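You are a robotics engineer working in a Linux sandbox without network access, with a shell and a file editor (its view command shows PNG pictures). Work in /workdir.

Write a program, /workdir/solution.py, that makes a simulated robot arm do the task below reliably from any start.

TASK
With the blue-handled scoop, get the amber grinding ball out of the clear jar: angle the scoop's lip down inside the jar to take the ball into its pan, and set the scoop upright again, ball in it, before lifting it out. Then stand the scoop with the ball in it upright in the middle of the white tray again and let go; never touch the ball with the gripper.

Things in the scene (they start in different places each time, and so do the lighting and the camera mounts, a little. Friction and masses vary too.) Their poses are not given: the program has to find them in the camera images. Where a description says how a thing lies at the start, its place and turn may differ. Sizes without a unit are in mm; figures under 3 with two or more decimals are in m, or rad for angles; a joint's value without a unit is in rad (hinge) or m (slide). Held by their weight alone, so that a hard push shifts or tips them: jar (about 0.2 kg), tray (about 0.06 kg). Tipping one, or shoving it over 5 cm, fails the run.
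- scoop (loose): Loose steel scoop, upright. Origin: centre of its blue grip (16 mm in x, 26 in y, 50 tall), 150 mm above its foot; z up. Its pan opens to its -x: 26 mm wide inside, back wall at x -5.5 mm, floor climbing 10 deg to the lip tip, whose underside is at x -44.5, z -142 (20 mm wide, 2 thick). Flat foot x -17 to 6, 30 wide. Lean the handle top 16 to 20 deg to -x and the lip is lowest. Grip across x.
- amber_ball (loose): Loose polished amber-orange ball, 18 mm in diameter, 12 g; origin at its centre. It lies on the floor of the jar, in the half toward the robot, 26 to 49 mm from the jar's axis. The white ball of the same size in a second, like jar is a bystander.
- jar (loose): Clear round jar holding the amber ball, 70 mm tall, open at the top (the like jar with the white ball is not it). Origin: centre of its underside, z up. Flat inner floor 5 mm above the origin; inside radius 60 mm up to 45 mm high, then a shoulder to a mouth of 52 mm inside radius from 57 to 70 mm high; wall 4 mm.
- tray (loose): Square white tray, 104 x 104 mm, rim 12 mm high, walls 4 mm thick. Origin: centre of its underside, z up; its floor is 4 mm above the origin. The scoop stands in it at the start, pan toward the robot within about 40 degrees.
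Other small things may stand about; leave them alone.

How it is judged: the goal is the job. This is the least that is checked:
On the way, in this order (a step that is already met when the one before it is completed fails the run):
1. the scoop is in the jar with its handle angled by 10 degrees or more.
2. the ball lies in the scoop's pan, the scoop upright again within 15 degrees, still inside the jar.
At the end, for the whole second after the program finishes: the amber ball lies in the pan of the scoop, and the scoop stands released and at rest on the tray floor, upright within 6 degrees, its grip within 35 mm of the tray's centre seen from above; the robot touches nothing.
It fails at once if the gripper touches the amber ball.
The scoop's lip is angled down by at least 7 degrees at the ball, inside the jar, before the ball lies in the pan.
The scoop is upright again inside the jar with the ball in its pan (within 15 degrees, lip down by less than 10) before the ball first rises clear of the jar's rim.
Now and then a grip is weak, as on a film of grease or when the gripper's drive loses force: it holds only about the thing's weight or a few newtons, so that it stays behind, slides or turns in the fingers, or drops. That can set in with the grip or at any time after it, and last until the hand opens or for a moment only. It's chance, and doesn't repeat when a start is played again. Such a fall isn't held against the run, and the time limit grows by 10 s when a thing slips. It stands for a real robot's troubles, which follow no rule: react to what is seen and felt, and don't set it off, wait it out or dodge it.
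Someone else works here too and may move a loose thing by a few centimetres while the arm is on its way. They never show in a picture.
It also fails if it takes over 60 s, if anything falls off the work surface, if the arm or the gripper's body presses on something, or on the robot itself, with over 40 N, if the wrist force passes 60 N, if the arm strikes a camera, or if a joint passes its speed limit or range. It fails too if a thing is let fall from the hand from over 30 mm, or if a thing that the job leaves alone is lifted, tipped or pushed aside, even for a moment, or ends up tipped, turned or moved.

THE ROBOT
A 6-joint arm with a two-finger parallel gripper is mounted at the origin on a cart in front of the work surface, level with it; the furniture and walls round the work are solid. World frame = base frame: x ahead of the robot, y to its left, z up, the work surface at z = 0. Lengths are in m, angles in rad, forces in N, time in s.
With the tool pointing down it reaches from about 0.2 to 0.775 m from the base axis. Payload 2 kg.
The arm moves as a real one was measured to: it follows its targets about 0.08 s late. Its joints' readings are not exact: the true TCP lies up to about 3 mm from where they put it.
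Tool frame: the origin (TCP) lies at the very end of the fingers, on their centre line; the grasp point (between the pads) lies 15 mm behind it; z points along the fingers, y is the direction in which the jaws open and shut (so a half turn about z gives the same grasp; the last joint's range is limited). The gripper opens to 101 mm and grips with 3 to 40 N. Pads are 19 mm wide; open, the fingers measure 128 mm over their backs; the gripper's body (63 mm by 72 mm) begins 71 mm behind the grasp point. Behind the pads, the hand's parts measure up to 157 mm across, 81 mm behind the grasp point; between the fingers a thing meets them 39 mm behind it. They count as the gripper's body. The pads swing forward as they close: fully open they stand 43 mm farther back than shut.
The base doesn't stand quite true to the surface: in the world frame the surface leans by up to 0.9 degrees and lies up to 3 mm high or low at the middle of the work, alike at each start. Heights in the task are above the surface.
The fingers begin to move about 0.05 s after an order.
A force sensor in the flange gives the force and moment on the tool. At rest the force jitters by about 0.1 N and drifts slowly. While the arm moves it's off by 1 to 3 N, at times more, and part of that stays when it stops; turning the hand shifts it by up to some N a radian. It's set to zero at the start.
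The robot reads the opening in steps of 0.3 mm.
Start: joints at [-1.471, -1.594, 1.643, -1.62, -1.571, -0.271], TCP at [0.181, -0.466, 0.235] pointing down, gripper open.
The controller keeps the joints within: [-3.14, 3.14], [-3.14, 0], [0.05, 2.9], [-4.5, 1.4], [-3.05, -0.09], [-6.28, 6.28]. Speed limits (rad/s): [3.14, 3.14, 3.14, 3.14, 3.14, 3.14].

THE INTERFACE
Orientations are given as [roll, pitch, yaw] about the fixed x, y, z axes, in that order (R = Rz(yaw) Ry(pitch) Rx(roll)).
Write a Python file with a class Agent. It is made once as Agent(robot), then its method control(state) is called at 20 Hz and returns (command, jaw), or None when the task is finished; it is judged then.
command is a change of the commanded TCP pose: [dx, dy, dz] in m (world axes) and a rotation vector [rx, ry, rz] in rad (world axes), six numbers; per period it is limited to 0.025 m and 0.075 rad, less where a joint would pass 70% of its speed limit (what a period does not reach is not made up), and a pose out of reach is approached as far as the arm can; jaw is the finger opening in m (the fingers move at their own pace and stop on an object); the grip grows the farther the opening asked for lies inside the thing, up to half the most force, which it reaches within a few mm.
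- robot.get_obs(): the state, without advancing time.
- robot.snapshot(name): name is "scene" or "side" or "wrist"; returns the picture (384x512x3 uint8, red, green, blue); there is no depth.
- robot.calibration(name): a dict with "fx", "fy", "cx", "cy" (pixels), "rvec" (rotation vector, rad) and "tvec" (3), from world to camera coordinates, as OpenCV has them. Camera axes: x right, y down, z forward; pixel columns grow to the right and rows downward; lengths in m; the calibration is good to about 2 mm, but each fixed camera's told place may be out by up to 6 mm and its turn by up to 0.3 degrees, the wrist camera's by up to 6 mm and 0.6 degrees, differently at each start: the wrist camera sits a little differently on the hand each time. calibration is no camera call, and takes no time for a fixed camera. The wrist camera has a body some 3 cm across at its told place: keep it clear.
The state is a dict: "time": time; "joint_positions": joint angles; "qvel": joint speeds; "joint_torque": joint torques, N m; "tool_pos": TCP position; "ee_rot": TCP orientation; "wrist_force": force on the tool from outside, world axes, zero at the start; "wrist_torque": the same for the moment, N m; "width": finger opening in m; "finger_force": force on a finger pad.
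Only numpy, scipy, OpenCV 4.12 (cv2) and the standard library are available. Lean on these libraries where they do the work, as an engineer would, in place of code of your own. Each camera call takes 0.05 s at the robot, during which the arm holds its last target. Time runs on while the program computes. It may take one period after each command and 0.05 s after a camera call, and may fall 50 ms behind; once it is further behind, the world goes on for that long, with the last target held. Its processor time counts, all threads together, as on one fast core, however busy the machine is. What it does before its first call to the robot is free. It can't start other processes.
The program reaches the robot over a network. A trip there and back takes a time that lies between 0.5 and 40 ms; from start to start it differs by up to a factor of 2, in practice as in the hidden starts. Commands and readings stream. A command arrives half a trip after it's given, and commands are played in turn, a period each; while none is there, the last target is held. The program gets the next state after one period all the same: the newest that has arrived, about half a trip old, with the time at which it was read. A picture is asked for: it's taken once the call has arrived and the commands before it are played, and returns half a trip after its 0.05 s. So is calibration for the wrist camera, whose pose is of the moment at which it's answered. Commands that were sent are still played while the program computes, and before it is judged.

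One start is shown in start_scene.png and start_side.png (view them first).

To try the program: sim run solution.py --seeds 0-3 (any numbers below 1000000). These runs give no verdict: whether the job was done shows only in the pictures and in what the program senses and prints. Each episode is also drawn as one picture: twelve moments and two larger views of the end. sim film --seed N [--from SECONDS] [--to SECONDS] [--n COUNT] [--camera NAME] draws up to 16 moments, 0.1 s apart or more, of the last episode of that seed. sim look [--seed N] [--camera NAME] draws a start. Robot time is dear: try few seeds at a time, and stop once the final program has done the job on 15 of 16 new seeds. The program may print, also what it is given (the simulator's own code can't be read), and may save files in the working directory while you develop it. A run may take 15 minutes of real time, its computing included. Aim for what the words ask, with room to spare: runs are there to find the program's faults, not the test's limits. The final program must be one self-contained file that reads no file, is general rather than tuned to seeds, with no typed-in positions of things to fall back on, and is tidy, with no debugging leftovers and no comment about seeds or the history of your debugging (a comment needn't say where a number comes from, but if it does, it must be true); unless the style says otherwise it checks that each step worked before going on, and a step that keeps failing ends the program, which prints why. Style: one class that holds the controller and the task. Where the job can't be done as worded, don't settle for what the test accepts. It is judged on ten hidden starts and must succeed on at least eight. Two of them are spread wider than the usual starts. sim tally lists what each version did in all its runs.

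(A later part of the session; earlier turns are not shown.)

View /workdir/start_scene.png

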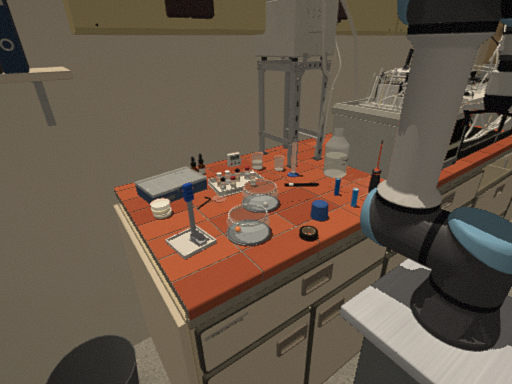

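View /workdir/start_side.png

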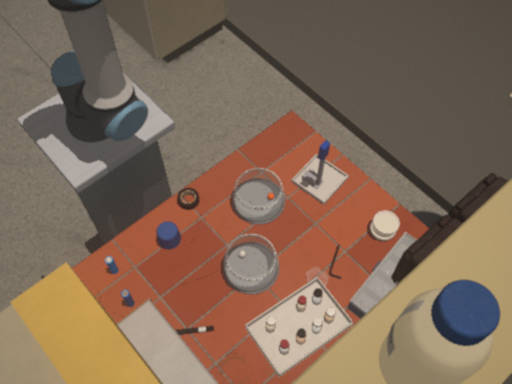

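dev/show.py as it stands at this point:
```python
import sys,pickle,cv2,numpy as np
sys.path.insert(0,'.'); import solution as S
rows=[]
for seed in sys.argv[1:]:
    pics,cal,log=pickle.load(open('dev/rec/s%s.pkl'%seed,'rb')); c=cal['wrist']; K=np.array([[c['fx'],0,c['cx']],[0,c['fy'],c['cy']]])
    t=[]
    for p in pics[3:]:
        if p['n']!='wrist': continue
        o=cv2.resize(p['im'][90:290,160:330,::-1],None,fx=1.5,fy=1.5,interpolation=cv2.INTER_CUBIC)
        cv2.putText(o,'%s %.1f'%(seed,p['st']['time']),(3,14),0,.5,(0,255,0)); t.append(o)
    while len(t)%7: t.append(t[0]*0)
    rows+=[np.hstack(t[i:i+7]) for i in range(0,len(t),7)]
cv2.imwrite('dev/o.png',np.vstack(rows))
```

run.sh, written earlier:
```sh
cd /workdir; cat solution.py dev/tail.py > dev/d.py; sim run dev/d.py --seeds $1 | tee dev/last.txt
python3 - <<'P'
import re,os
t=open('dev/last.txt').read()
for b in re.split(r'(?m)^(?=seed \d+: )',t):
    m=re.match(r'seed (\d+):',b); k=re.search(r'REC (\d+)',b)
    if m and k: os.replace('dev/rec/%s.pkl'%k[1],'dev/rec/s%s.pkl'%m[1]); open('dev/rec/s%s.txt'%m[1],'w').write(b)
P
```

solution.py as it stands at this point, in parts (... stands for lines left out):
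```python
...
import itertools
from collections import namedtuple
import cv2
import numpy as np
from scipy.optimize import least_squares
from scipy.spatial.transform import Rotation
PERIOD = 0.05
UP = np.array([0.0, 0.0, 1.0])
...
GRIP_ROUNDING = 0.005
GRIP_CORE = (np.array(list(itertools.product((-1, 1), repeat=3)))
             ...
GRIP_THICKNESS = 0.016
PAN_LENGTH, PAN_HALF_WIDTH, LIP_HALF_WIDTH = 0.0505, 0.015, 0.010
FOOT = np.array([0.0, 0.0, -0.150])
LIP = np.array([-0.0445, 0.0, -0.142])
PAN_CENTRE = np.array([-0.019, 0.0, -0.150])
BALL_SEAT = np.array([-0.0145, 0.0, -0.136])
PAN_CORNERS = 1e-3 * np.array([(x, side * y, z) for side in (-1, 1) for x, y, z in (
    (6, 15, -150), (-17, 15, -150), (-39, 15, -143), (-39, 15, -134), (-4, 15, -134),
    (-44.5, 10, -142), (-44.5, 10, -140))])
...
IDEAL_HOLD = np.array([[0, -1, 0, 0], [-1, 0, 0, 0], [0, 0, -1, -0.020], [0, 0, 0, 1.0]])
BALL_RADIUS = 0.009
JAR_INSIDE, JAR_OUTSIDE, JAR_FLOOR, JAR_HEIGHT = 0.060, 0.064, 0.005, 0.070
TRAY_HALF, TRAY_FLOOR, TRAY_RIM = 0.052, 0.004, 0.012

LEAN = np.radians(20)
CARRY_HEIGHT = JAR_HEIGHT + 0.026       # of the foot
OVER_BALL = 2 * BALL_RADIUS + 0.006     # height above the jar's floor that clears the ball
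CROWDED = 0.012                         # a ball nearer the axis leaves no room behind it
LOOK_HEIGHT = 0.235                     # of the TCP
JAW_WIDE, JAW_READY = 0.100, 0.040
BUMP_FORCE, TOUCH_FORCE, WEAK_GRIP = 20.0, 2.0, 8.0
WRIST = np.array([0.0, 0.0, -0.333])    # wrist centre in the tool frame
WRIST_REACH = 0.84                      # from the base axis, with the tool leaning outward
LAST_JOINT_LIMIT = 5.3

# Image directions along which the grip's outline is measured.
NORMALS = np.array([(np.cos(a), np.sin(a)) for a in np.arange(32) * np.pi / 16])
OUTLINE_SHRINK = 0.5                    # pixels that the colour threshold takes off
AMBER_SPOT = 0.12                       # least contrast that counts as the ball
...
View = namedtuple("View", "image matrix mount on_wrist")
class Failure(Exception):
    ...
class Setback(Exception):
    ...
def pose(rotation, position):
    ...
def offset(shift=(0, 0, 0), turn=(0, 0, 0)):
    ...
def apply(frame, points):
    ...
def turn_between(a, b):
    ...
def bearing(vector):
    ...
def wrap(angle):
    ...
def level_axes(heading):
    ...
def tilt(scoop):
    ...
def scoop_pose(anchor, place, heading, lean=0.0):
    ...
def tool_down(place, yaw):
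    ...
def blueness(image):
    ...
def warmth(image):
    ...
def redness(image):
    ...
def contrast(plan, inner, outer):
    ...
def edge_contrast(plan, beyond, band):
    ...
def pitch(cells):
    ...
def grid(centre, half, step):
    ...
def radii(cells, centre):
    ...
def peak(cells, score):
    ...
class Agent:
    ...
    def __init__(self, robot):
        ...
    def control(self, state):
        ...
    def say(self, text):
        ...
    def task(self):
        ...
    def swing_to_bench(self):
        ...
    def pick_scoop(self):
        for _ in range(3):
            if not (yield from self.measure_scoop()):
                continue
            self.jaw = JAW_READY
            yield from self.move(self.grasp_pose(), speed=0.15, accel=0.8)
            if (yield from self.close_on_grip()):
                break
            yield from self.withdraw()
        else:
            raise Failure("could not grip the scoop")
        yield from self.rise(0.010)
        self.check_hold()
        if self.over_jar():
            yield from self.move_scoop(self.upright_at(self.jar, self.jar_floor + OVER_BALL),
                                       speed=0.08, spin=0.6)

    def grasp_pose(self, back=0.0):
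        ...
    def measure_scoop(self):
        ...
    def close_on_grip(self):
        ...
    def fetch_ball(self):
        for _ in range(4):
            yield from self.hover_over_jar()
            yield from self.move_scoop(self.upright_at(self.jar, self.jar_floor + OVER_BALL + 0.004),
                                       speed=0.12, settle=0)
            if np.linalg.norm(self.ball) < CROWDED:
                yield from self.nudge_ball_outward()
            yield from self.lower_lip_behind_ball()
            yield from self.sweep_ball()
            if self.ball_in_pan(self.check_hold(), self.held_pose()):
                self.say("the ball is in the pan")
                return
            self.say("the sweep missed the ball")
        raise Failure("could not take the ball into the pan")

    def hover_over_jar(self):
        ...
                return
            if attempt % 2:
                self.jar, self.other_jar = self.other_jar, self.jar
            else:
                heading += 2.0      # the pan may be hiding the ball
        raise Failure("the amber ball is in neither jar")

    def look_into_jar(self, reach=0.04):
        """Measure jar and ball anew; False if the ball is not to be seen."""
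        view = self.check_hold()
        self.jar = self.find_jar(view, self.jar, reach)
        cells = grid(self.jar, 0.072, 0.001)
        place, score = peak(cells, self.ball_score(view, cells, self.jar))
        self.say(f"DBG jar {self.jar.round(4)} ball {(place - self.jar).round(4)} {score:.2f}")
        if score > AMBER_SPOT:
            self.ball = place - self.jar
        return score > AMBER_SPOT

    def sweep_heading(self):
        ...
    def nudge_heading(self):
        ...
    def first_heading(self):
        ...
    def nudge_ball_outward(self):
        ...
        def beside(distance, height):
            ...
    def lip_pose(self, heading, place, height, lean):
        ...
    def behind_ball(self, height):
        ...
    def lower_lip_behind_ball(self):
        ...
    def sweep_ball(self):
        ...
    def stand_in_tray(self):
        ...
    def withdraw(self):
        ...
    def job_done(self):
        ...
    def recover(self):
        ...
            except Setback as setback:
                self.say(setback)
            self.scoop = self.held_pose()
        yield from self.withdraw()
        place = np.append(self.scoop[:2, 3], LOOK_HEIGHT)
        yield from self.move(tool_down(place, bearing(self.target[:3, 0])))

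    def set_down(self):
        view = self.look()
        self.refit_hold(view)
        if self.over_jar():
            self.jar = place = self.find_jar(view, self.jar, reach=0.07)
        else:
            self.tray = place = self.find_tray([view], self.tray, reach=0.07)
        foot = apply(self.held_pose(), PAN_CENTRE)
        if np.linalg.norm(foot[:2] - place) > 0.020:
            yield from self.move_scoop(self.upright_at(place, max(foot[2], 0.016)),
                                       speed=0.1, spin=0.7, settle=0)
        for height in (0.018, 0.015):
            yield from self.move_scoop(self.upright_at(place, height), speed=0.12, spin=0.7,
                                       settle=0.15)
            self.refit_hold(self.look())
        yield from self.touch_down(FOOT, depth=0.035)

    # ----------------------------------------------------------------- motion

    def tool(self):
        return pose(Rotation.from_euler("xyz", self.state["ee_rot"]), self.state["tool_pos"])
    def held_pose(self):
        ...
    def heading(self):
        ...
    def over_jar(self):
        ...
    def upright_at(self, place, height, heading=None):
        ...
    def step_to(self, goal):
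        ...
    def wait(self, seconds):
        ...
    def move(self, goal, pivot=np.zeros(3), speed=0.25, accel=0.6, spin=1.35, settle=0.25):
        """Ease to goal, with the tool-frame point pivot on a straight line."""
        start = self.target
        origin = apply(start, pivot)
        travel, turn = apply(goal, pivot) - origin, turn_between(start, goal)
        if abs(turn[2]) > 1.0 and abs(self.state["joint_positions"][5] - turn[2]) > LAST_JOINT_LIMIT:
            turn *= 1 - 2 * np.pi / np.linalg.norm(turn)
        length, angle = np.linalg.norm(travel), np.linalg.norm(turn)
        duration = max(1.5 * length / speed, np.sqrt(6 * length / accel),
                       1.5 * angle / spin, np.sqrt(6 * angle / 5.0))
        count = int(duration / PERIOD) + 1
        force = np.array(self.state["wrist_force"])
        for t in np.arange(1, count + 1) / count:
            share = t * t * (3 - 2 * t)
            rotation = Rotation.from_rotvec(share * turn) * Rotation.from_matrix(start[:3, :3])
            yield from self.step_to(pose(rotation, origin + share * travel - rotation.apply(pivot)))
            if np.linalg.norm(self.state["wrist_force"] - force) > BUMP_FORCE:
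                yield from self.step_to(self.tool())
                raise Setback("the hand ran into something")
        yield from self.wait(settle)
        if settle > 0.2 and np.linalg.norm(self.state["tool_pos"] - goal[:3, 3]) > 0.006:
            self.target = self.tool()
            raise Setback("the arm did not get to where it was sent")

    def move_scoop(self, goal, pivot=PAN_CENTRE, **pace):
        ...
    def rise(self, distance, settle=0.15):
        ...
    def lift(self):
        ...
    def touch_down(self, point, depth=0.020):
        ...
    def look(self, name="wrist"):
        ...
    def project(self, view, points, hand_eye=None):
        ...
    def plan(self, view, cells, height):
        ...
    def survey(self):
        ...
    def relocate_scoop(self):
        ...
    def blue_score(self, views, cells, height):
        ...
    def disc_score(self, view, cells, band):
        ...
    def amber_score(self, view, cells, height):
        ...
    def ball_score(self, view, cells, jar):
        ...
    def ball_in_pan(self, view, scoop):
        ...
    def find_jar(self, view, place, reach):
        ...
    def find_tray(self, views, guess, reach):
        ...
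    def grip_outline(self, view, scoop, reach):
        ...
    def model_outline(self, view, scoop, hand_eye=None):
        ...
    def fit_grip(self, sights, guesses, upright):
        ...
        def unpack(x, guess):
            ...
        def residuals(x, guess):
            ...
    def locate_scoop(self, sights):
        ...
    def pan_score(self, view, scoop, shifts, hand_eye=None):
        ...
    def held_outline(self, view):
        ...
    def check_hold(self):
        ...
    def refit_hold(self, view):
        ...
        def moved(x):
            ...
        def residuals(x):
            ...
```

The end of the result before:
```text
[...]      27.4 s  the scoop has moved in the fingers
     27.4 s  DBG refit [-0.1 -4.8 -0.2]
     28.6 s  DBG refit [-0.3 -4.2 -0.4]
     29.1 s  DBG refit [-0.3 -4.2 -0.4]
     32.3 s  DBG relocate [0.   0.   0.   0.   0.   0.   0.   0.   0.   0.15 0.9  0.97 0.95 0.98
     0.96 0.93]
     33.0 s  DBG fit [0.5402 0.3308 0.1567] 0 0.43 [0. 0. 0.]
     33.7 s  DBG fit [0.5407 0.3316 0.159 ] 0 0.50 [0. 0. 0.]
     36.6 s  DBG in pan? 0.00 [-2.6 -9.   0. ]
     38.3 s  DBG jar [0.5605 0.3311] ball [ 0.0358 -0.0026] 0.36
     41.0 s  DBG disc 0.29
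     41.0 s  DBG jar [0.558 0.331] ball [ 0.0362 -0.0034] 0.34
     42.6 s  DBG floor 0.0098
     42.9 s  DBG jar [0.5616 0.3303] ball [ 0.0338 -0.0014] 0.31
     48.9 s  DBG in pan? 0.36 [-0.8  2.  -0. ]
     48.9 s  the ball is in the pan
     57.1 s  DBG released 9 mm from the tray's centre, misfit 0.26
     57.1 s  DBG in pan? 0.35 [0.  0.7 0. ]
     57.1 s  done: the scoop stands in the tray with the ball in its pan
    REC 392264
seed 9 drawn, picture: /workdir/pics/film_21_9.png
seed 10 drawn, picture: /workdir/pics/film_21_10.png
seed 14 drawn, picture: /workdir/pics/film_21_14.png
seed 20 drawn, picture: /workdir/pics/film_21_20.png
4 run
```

```bash
cd /workdir; python3 dev/show.py 14; sim film --seed 14 --from 13.8 --to 28 --n 16 --camera scene
python3 - <<'E'
import pickle,numpy as np
np.set_printoptions(precision=2,suppress=True)
pics,cal,log=pickle.load(open('/workdir/dev/rec/s14.pkl','rb'))
for st,T,j in log:
    t=st['time']
    if 14.1<t<15.5 or 23<t<27.5 and int(t*20)%2==0: print('%.2f'%t,st['wrist_force'],st['wrist_torque'],'%.2f %.2f'%(st['tool_pos'][2]*1e3,T[2,3]*1e3),'%.1f %.1f'%(st['finger_force'],st['width']*1e3))
E
```

View /workdir/dev/o.png

```text
picture: /workdir/pics/part_2_14.png
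14.12 [ 0.79  1.22 -2.42] [ 0.01  0.01 -0.03] 167.87 163.17 18.0 15.6
14.17 [ 0.68  0.75 -2.41] [ 0.01  0.   -0.03] 165.14 163.20 18.0 15.6
14.22 [ 0.73  1.35 -2.31] [-0.01  0.01 -0.02] 163.61 163.25 18.0 15.6
14.27 [-0.2   1.38 -1.86] [-0.    0.07 -0.02] 163.00 163.34 18.0 15.6
14.32 [ 0.47  1.05 -0.35] [ 0.01  0.06 -0.01] 163.06 163.43 0.0 19.6
14.37 [ 0.58  0.74 -0.37] [-0.12  0.   -0.01] 163.19 163.51 0.0 25.3
14.42 [ 0.17  0.97 -0.51] [ 0.    0.09 -0.03] 163.39 163.55 0.1 25.8
14.47 [-1.45  0.92 -0.26] [ 0.01  0.05 -0.02] 163.54 163.55 0.1 26.1
14.52 [-1.04  0.45 -0.88] [ 0.01 -0.01 -0.01] 163.62 163.48 0.1 26.1
14.57 [-0.96 -0.04 -0.84] [ 0.   -0.04 -0.01] 163.66 163.34 0.1 26.1
14.62 [-0.14  0.66 -0.11] [ 0.01 -0.03 -0.01] 163.65 163.12 0.2 26.1
14.67 [-0.74  0.53  0.63] [ 0.01 -0.04 -0.01] 163.59 162.82 0.2 26.1
14.72 [-0.72  0.59 -0.05] [ 0.   -0.11 -0.02] 163.43 162.44 0.2 21.9
14.77 [-0.93  0.31 13.17] [-0.02  0.35 -0.02] 163.68 162.00 15.9 19.9
14.82 [-0.88  0.63 20.99] [-0.12  0.99  0.01] 164.06 164.06 18.0 19.9
14.87 [ 1.29  0.23 34.58] [ 0.    2.1  -0.03] 164.46 163.90 20.7 20.2
14.98 [-0.32  0.61  9.57] [-0.04  0.13 -0.03] 164.94 164.94 15.8 19.6
15.03 [-1.    0.09  7.2 ] [-0.1   0.06  0.  ] 164.98 164.94 15.8 19.6
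15.08 [0.4  0.11 6.25] [-0.03  0.02 -0.  ] 165.43 164.94 15.7 19.3
15.13 [ 0.9   0.41 -0.53] [-0.07 -0.35  0.  ] 165.45 164.94 0.1 23.3
15.18 [ 0.45  0.63 -0.6 ] [-0.02 -0.33 -0.01] 165.11 164.94 0.1 29.5
15.23 [ 0.06  0.7  -0.15] [-0.03 -0.3  -0.  ] 164.96 164.94 0.1 35.8
15.28 [ 0.18  0.64 -0.06] [-0.03 -0.29 -0.01] 164.92 164.94 0.1 39.8
15.33 [ 0.58  0.57 -0.25] [-0.03 -0.3  -0.01] 164.91 164.94 0.1 40.0
15.38 [ 0.31  0.55 -0.27] [-0.03 -0.3  -0.02] 164.92 164.94 0.1 40.0
15.43 [ 0.21  0.6  -0.28] [-0.03 -0.29 -0.02] 164.92 164.94 0.1 40.0
15.48 [ 0.23  0.64 -0.17] [-0.02 -0.29  0.  ] 164.92 165.77 0.1 40.0
23.01 [0.77 0.68 0.58] [ 0.05  1.13 -0.01] 111.92 112.04 0.0 40.0
23.11 [0.68 0.67 0.77] [ 0.05  1.12 -0.01] 112.00 112.04 0.0 40.0
23.23 [0.54 0.63 0.63] [0.04 1.12 0.02] 112.03 112.04 0.0 40.0
23.32 [0.8  0.44 0.64] [0.05 1.12 0.01] 112.04 112.04 0.0 29.8
23.43 [0.7  0.56 0.64] [0.06 1.14 0.02] 112.04 112.04 0.0 17.0
23.52 [1.44 0.11 2.11] [-0.13  0.4  -0.09] 112.42 112.04 19.7 15.6
23.62 [1.38 0.43 2.16] [-0.11  0.4  -0.08] 112.43 112.04 19.7 15.6
23.73 [1.35 0.54 2.66] [-0.01  0.3  -0.01] 112.50 112.04 18.5 15.6
23.93 [1.64 0.73 1.55] [0.01 0.52 0.  ] 112.71 115.98 18.5 15.6
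24.03 [ 0.96  0.5  -2.17] [ 0.05  1.62 -0.01] 114.63 120.06 18.4 15.6
24.13 [ 1.24  0.98 -2.4 ] [ 0.06  1.58 -0.01] 118.33 122.04 18.4 15.6
24.23 [ 1.26  0.87 -1.7 ] [ 0.07  1.54 -0.03] 121.24 122.04 18.4 15.6
24.33 [ 0.96  0.87 -2.27] [0.07 1.59 0.01] 121.77 122.19 18.4 15.6
24.50 [ 0.56  0.92 -2.3 ] [ 0.05  1.63 -0.01] 121.71 123.34 18.4 15.6
24.60 [ 0.53  0.73 -2.32] [0.09 1.65 0.01] 122.36 125.45 18.4 15.6
24.70 [ 0.41  0.33 -2.48] [0.09 1.59 0.01] 124.12 128.33 18.4 15.6
24.80 [ 0.5   1.44 -2.09] [ 0.07  1.51 -0.02] 126.77 131.75 18.4 15.6
24.90 [ 0.32  1.04 -1.57] [0.07 1.43 0.  ] 130.07 135.50 18.4 15.6
25.00 [ 1.24  1.69 -0.7 ] [ 0.06  1.33 -0.01] 133.77 139.36 18.5 15.6
25.10 [ 0.81  1.28 -2.28] [ 0.06  1.21 -0.01] 137.65 143.13 18.5 15.6
25.20 [-0.34  0.5  -2.54] [ 0.06  1.07 -0.02] 141.47 146.66 18.5 15.6
25.30 [ 0.66  1.09 -2.1 ] [ 0.04  0.94 -0.01] 145.17 149.80 18.5 15.6
25.40 [ 0.58  0.19 -3.17] [ 0.04  0.8  -0.01] 148.49 152.49 18.5 15.6
25.50 [ 0.08  0.45 -2.96] [ 0.04  0.64 -0.01] 151.37 154.66 18.5 15.6
25.60 [ 0.31  0.71 -2.56] [ 0.03  0.47 -0.01] 153.73 156.33 18.5 15.6
25.70 [ 0.46  1.5  -1.93] [ 0.    0.37 -0.02] 155.58 157.54 18.5 15.6
25.80 [ 0.23  1.08 -1.67] [ 0.02  0.22 -0.01] 156.94 158.35 18.5 15.6
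25.90 [ 0.38  0.86 -1.95] [-0.    0.12 -0.02] 157.87 158.85 18.5 15.6
26.00 [ 0.2   0.85 -2.35] [ 0.    0.05 -0.01] 158.45 159.11 18.5 15.6
26.10 [ 0.56  0.41 -1.78] [-0.01 -0.01 -0.01] 158.76 159.19 18.5 15.6
26.20 [ 0.92  1.08 -1.8 ] [-0.   -0.03 -0.  ] 158.92 159.19 18.5 15.6
26.30 [ 0.73  1.13 -2.16] [ 0.   -0.01 -0.02] 158.91 159.19 18.5 15.6
26.40 [ 0.47  0.98 -1.99] [-0.01 -0.   -0.02] 158.96 159.86 18.5 15.6
26.52 [ 0.27  0.98 -2.54] [ 0.   -0.01 -0.03] 159.00 161.75 18.5 15.6
26.62 [ 0.96  1.72 -2.27] [ 0.   -0.01 -0.02] 160.44 168.57 18.5 15.6
26.72 [ 0.34  0.97 -3.11] [ 0.   -0.02 -0.  ] 165.84 178.34 18.5 15.6
26.82 [ 0.24  0.61 -2.08] [ 0.03 -0.    0.01] 174.68 189.74 18.9 15.6
26.92 [-0.06  0.2  -2.19] [-0.02 -0.   -0.01] 185.62 201.47 18.9 15.6
27.02 [ 0.2   0.57 -2.41] [-0.   -0.03 -0.01] 197.33 212.21 18.9 15.6
27.12 [ 1.08  0.42 -1.81] [-0.    0.01 -0.  ] 208.49 220.67 18.9 15.6
27.22 [ 0.66  0.89 -2.36] [ 0.01  0.01 -0.01] 217.79 225.52 18.9 15.6
27.32 [ 1.65  1.04 -1.85] [ 0.    0.   -0.02] 223.94 226.19 18.9 15.6
27.42 [ 0.94  1.28 -2.23] [ 0.01 -0.02 -0.03] 225.97 225.60 18.9 15.6
```

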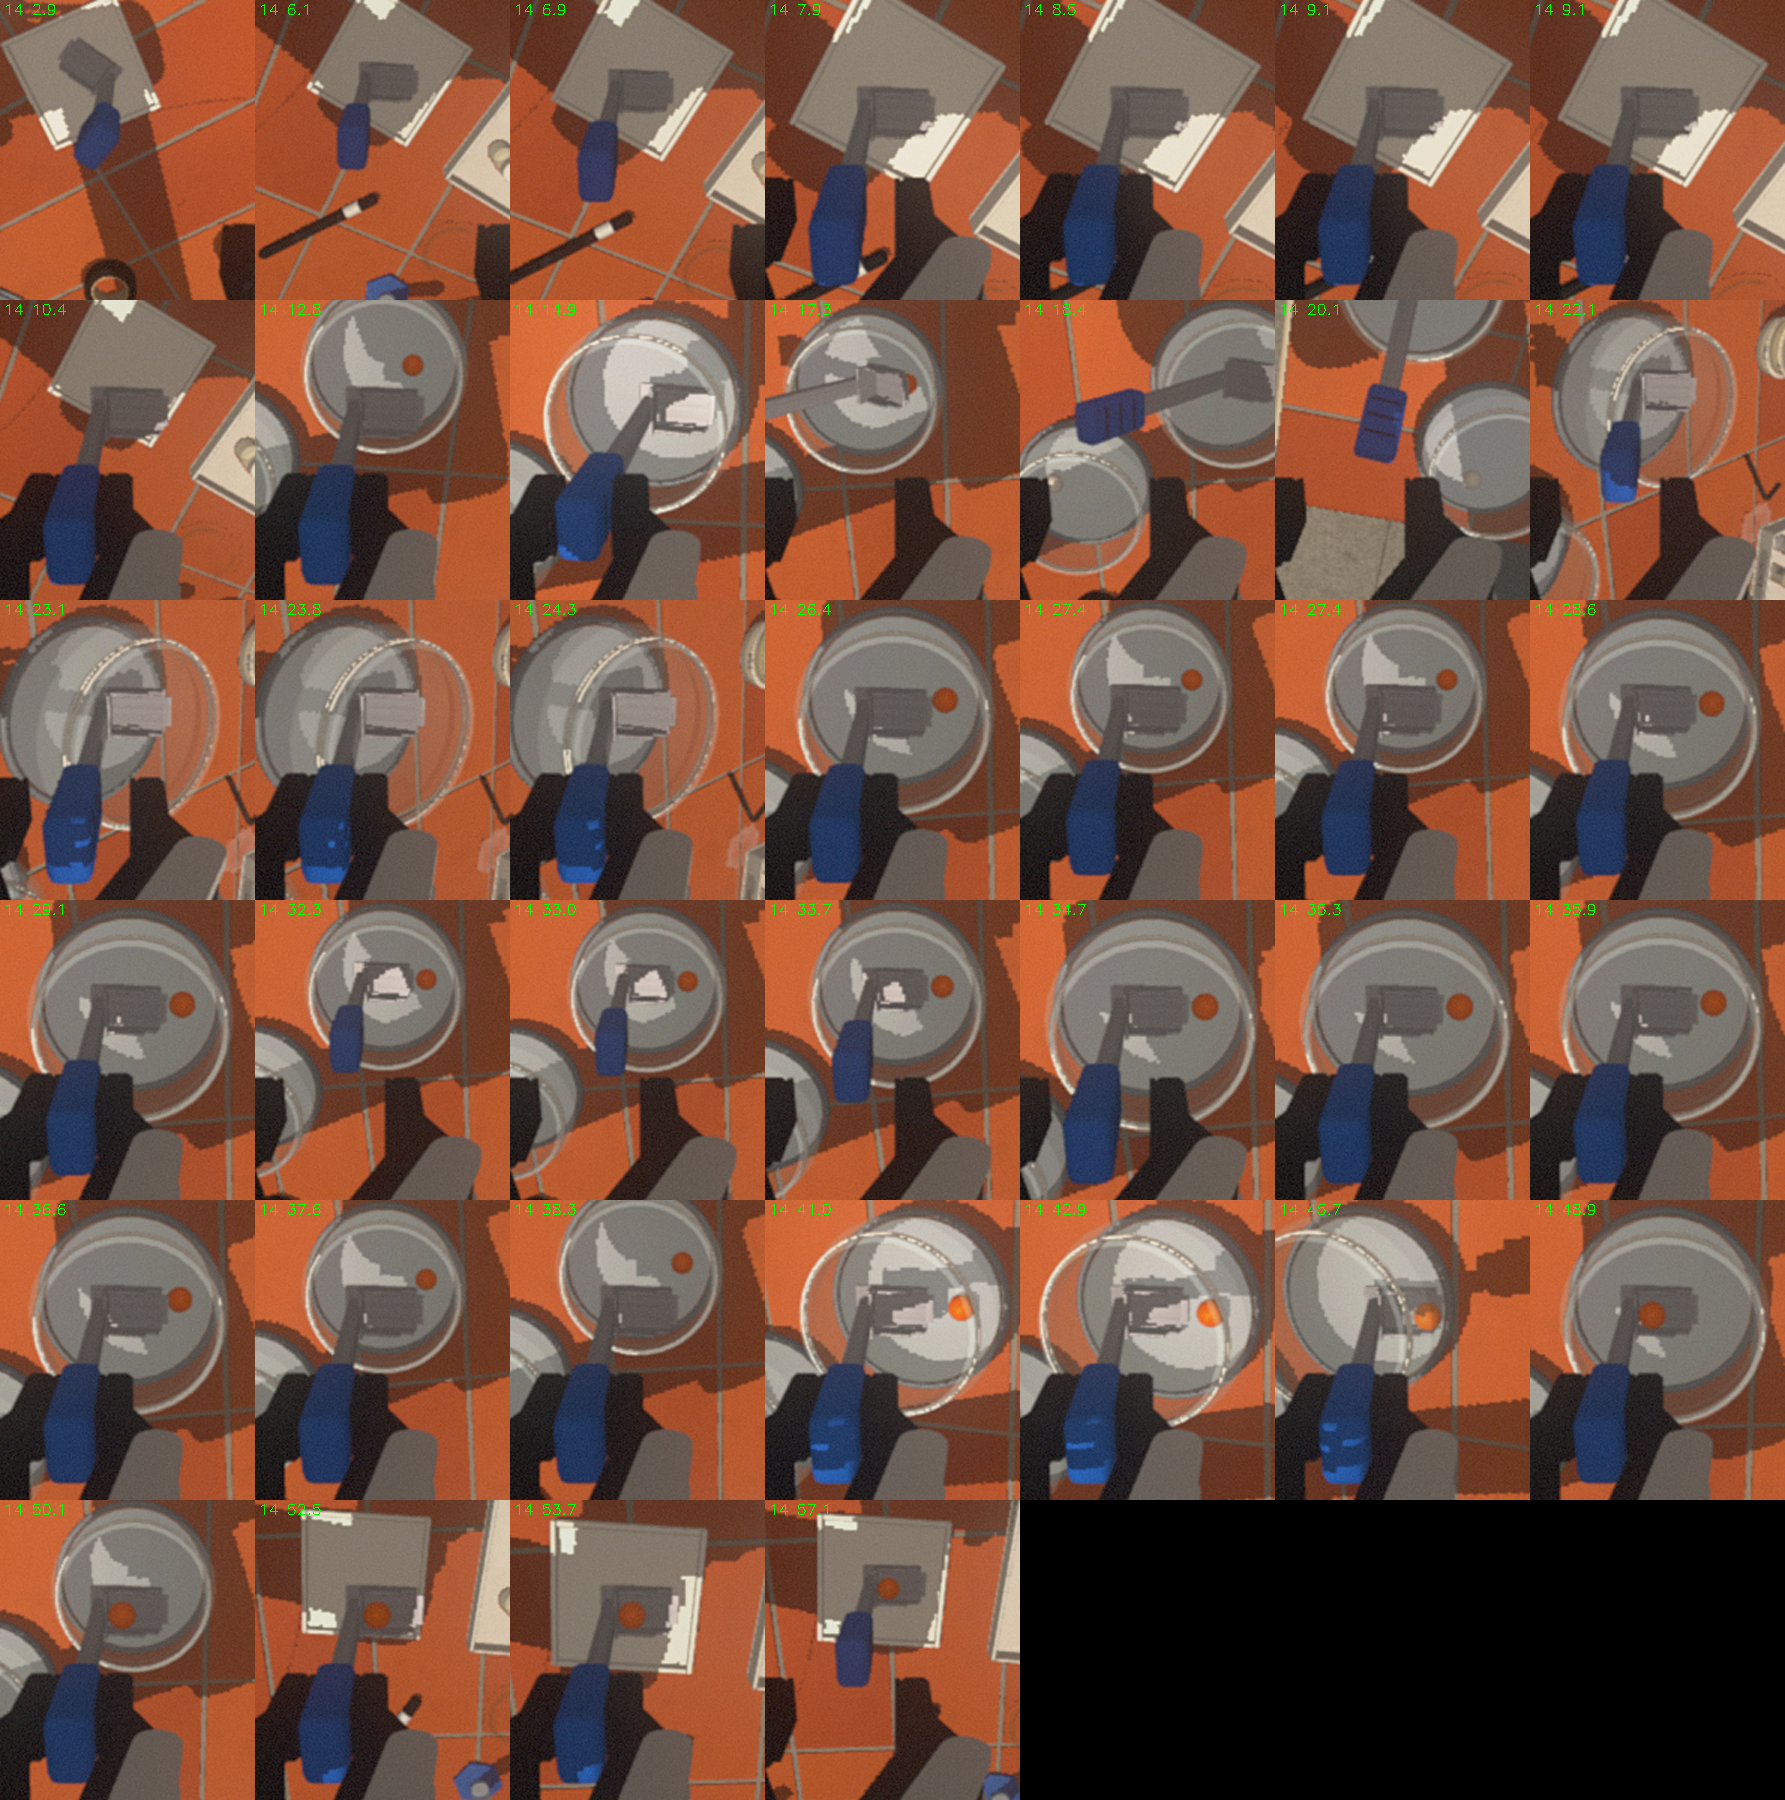

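```bash
cd /workdir; python3 - <<'E'
s=open('solution.py').read()
def rep(a,b):
    global s
    assert a in s,a
    s=s.replace(a,b)
rep('''            if np.linalg.norm(self.state["wrist_force"] - force) > BUMP_FORCE:
                yield from self.step_to(self.tool())
''','''            push = self.state["wrist_force"] - force
            if np.linalg.norm(push) > BUMP_FORCE:
                yield from self.step_to(offset(0.003 * push / np.linalg.norm(push)) @ self.tool())
                yield from self.wait(0.25)
''')
rep("= 20.0, 2.0, 8.0","= 14.0, 2.0, 8.0")
a=s.index("    def set_down"); b=s.index("        for height in (0.018")
s=s[:a]+'''    def set_down(self):
        self.refit_hold(self.look())
        foot = apply(self.held_pose(), PAN_CENTRE)
        in_jar = np.linalg.norm(foot[:2] - self.jar) < np.linalg.norm(foot[:2] - self.tray)
        place = self.jar if in_jar else self.tray
        if np.linalg.norm(foot[:2] - place) > JAR_OUTSIDE:
            foot[2] = CARRY_HEIGHT
            yield from self.move_scoop(self.upright_at(place, foot[2]))
        if in_jar:
            self.jar = place = self.find_jar(self.look(), place, reach=0.07)
        else:
            self.tray = place = self.find_tray([self.look()], place, reach=0.07)
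        if np.linalg.norm(foot[:2] - place) > 0.020:
            yield from self.move_scoop(self.upright_at(place, max(foot[2], 0.018)),
                                       speed=0.1, spin=0.7, settle=0)
'''+s[b:]
rep('''            yield from self.hover_over_jar()
            yield from self.move_scoop(self.upright_at(self.jar, self.jar_floor + OVER_BALL + 0.004),
                                       speed=0.12, settle=0)
''','''            if not (self.over_jar() and self.look_into_jar()):
                yield from self.hover_over_jar()
            yield from self.centre_in_jar(self.first_heading())
''')
rep('''        yield from self.move_scoop(
            self.upright_at(self.jar, self.jar_floor + OVER_BALL + 0.004, self.sweep_heading()))
''','''        yield from self.centre_in_jar(self.sweep_heading())
''')
rep('''            yield from self.move_scoop(self.upright_at(self.jar, self.jar_floor + OVER_BALL),
                                       speed=0.08, spin=0.6)
''','''            yield from self.centre_in_jar(self.heading(), speed=0.08, spin=0.6, settle=0.25)
''')
rep('''    def look_into_jar(''','''    def centre_in_jar(self, heading, speed=0.12, spin=1.35, settle=0.0):
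        """Hold the scoop upright on the jar's axis, between the ball and the shoulder."""
        goal = self.upright_at(self.jar, self.jar_floor + OVER_BALL, heading)
        yield from self.move_scoop(goal, speed=speed, spin=spin, settle=settle)

    def look_into_jar(''')
rep('''            self.say("the sweep missed the ball")
''','''            self.say("the sweep missed the ball")
            yield from self.centre_in_jar(self.heading(), settle=0.25)
''')
open('solution.py','w').write(s)
E
cat > dev/f.sh <<'E'
grep -v -e 'DBG hold 0\.[0-4]' -e 'DBG disc 0.[3-9]' -e 'DBG tray.*0\.[3-9].$' -e 'DBG blue 0.[5-9]' -e 'DBG blue 1' -e survey -e facing -e 'in pan? 0.0' -e 'DBG fit.* 0 0\.[0-6]' -e printed -e REC -e drawn -e 'is in the pan'
E
bash dev/run.sh 100-107 | bash dev/f.sh
```

```text
seed 100: ran (48.86 s, 0.12 s of it while the program computed)
  peaks (forces smoothed over 0.04 s; joint_speed as a share of its limit): {'wrist_N': 6.32, 'joint_speed': 0.43}
      8.5 s  the scoop has moved in the fingers
      8.5 s  DBG refit [ 0.1 -2.6 -0. ]
      9.3 s  DBG refit [ 0.2 -2.8 -0.4]
      9.7 s  DBG refit [ 0.1 -2.8 -0.2]
     13.8 s  DBG released 20 mm from the tray's centre, misfit 0.47
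     13.8 s  DBG relocate [0.   0.   0.   0.   0.   0.   0.   0.   0.   0.01 0.59 0.95 0.97 0.97
     0.97 0.97]
     20.6 s  DBG jar [0.4567 0.1712] ball [-0.0001  0.0052] 0.34
     30.8 s  DBG jar [0.4579 0.1727] ball [-0.0001  0.0214] 0.39
     33.0 s  DBG floor 0.0030
     33.3 s  DBG jar [0.4574 0.1717] ball [0.0002 0.0222] 0.41
     39.7 s  DBG in pan? 0.37 [-0.3 -3.  -0. ]
     47.5 s  DBG released 11 mm from the tray's centre, misfit 0.36
     47.5 s  DBG in pan? 0.34 [-1.6 -3.4  0. ]
     47.5 s  done: the scoop stands in the tray with the ball in its pan
seed 101: ran (32.52 s, 0.14 s of it while the program computed)
  peaks (forces smoothed over 0.04 s; joint_speed as a share of its limit): {'wrist_N': 7.51, 'joint_speed': 0.41}
     12.2 s  DBG jar [0.439  0.2027] ball [ 0.0022 -0.0382] 0.42
     15.0 s  DBG jar [0.4377 0.2009] ball [ 0.0029 -0.0348] 0.30
     17.2 s  DBG floor 0.0052
     17.5 s  DBG jar [0.4384 0.2016] ball [ 0.0024 -0.0358] 0.25
     23.2 s  DBG in pan? 0.40 [-0.2 -3.3  0. ]
     31.2 s  DBG released 8 mm from the tray's centre, misfit 0.57
     31.2 s  DBG in pan? 0.39 [ 1.2 -4.8  0. ]
     31.2 s  done: the scoop stands in the tray with the ball in its pan
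seed 102: ran (32.9 s, 0.11 s of it while the program computed)
  peaks (forces smoothed over 0.04 s; joint_speed as a share of its limit): {'wrist_N': 6.81, 'joint_speed': 0.48}
      2.9 s  DBG fit [0.5612 0.0274 0.1536] 0 0.70 [0. 0. 0.]
     12.8 s  DBG jar [0.6178 0.1985] ball [ 0.0297 -0.0089] 0.42
     15.6 s  DBG jar [0.6177 0.1974] ball [ 0.0276 -0.0077] 0.38
     17.6 s  DBG floor 0.0075
     17.9 s  DBG jar [0.6177 0.198 ] ball [ 0.0282 -0.0077] 0.39
     23.9 s  DBG in pan? 0.41 [-0.3 -2.2  0. ]
     31.5 s  DBG released 10 mm from the tray's centre, misfit 0.43
     31.5 s  DBG in pan? 0.40 [-0.7 -4.2  0. ]
     31.5 s  done: the scoop stands in the tray with the ball in its pan
seed 103: ran (32.17 s, 0.1 s of it while the program computed)
  peaks (forces smoothed over 0.04 s; joint_speed as a share of its limit): {'wrist_N': 5.34, 'joint_speed': 0.41}
     11.1 s  DBG jar [0.4912 0.3242] ball [-0.0187  0.0053] 0.35
     13.9 s  DBG jar [0.4893 0.3254] ball [-0.0164  0.004 ] 0.30
     16.2 s  DBG floor 0.0060
     16.5 s  DBG jar [0.4898 0.3249] ball [-0.0159  0.0044] 0.41
     23.2 s  DBG in pan? 0.40 [-0.1  4.1  0. ]
     30.8 s  DBG released 9 mm from the tray's centre, misfit 0.38
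     30.8 s  DBG in pan? 0.37 [0.3 4.5 0. ]
     30.8 s  done: the scoop stands in the tray with the ball in its pan
seed 104: ran (35.07 s, 0.1 s of it while the program computed)
  peaks (forces smoothed over 0.04 s; joint_speed as a share of its limit): {'wrist_N': 6.55, 'joint_speed': 0.43}
     11.7 s  DBG jar [0.4531 0.066 ] ball [ 0.009  -0.0086] 0.38
     15.9 s  DBG jar [0.4541 0.0689] ball [ 0.0102 -0.0109] 0.14
     18.6 s  DBG floor 0.0034
     18.9 s  DBG jar [0.4536 0.0691] ball [ 0.0076 -0.0099] 0.37
     26.0 s  DBG in pan? 0.38 [-0.6  4.1 -0. ]
     33.7 s  DBG released 10 mm from the tray's centre, misfit 0.36
     33.7 s  DBG in pan? 0.34 [-0.1  2.2  0. ]
     33.7 s  done: the scoop stands in the tray with the ball in its pan
seed 105: ran (32.26 s, 0.11 s of it while the program computed)
  peaks (forces smoothed over 0.04 s; joint_speed as a share of its limit): {'wrist_N': 5.47, 'joint_speed': 0.42}
     11.8 s  DBG jar [0.6173 0.315 ] ball [-0.0291  0.0038] 0.42
     14.6 s  DBG jar [0.615  0.3168] ball [-0.0254  0.0024] 0.43
     16.6 s  DBG floor 0.0074
     16.9 s  DBG jar [0.6148 0.3166] ball [-0.026   0.0021] 0.43
     23.1 s  DBG in pan? 0.41 [-0.3  2.5  0. ]
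     30.9 s  DBG released 8 mm from the tray's centre, misfit 0.45
     30.9 s  DBG in pan? 0.40 [1.3 2.2 0. ]
     30.9 s  done: the scoop stands in the tray with the ball in its pan
seed 106: ran (32.08 s, 0.09 s of it while the program computed)
  peaks (forces smoothed over 0.04 s; joint_speed as a share of its limit): {'wrist_N': 5.04, 'joint_speed': 0.42}
     11.7 s  DBG jar [0.4813 0.1365] ball [-0.0009  0.0345] 0.35
     14.5 s  DBG jar [0.482  0.1376] ball [-0.0008  0.0321] 0.29
     16.8 s  DBG floor 0.0041
     17.1 s  DBG jar [0.4821 0.1376] ball [-0.0004  0.0317] 0.26
     23.0 s  DBG in pan? 0.40 [-0.5  0.3  0. ]
     30.7 s  DBG released 10 mm from the tray's centre, misfit 0.38
     30.7 s  DBG in pan? 0.37 [-0.3  0.5  0. ]
     30.7 s  done: the scoop stands in the tray with the ball in its pan
seed 107: ran (32.68 s, 0.12 s of it while the program computed)
  peaks (forces smoothed over 0.04 s; joint_speed as a share of its limit): {'wrist_N': 5.19, 'joint_speed': 0.42}
     12.1 s  DBG jar [0.4408 0.2561] ball [-0.0123 -0.0281] 0.42
     14.8 s  DBG jar [0.4384 0.254 ] ball [-0.0102 -0.0251] 0.43
     17.0 s  DBG floor 0.0058
     17.3 s  DBG jar [0.439  0.2544] ball [-0.0109 -0.0258] 0.43
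     23.5 s  DBG in pan? 0.42 [-0.2  0.7 -0. ]
     31.3 s  DBG released 7 mm from the tray's centre, misfit 0.42
     31.3 s  DBG in pan? 0.41 [ 2.3 -1.1  0. ]
     31.3 s  done: the scoop stands in the tray with the ball in its pan
8 run
```

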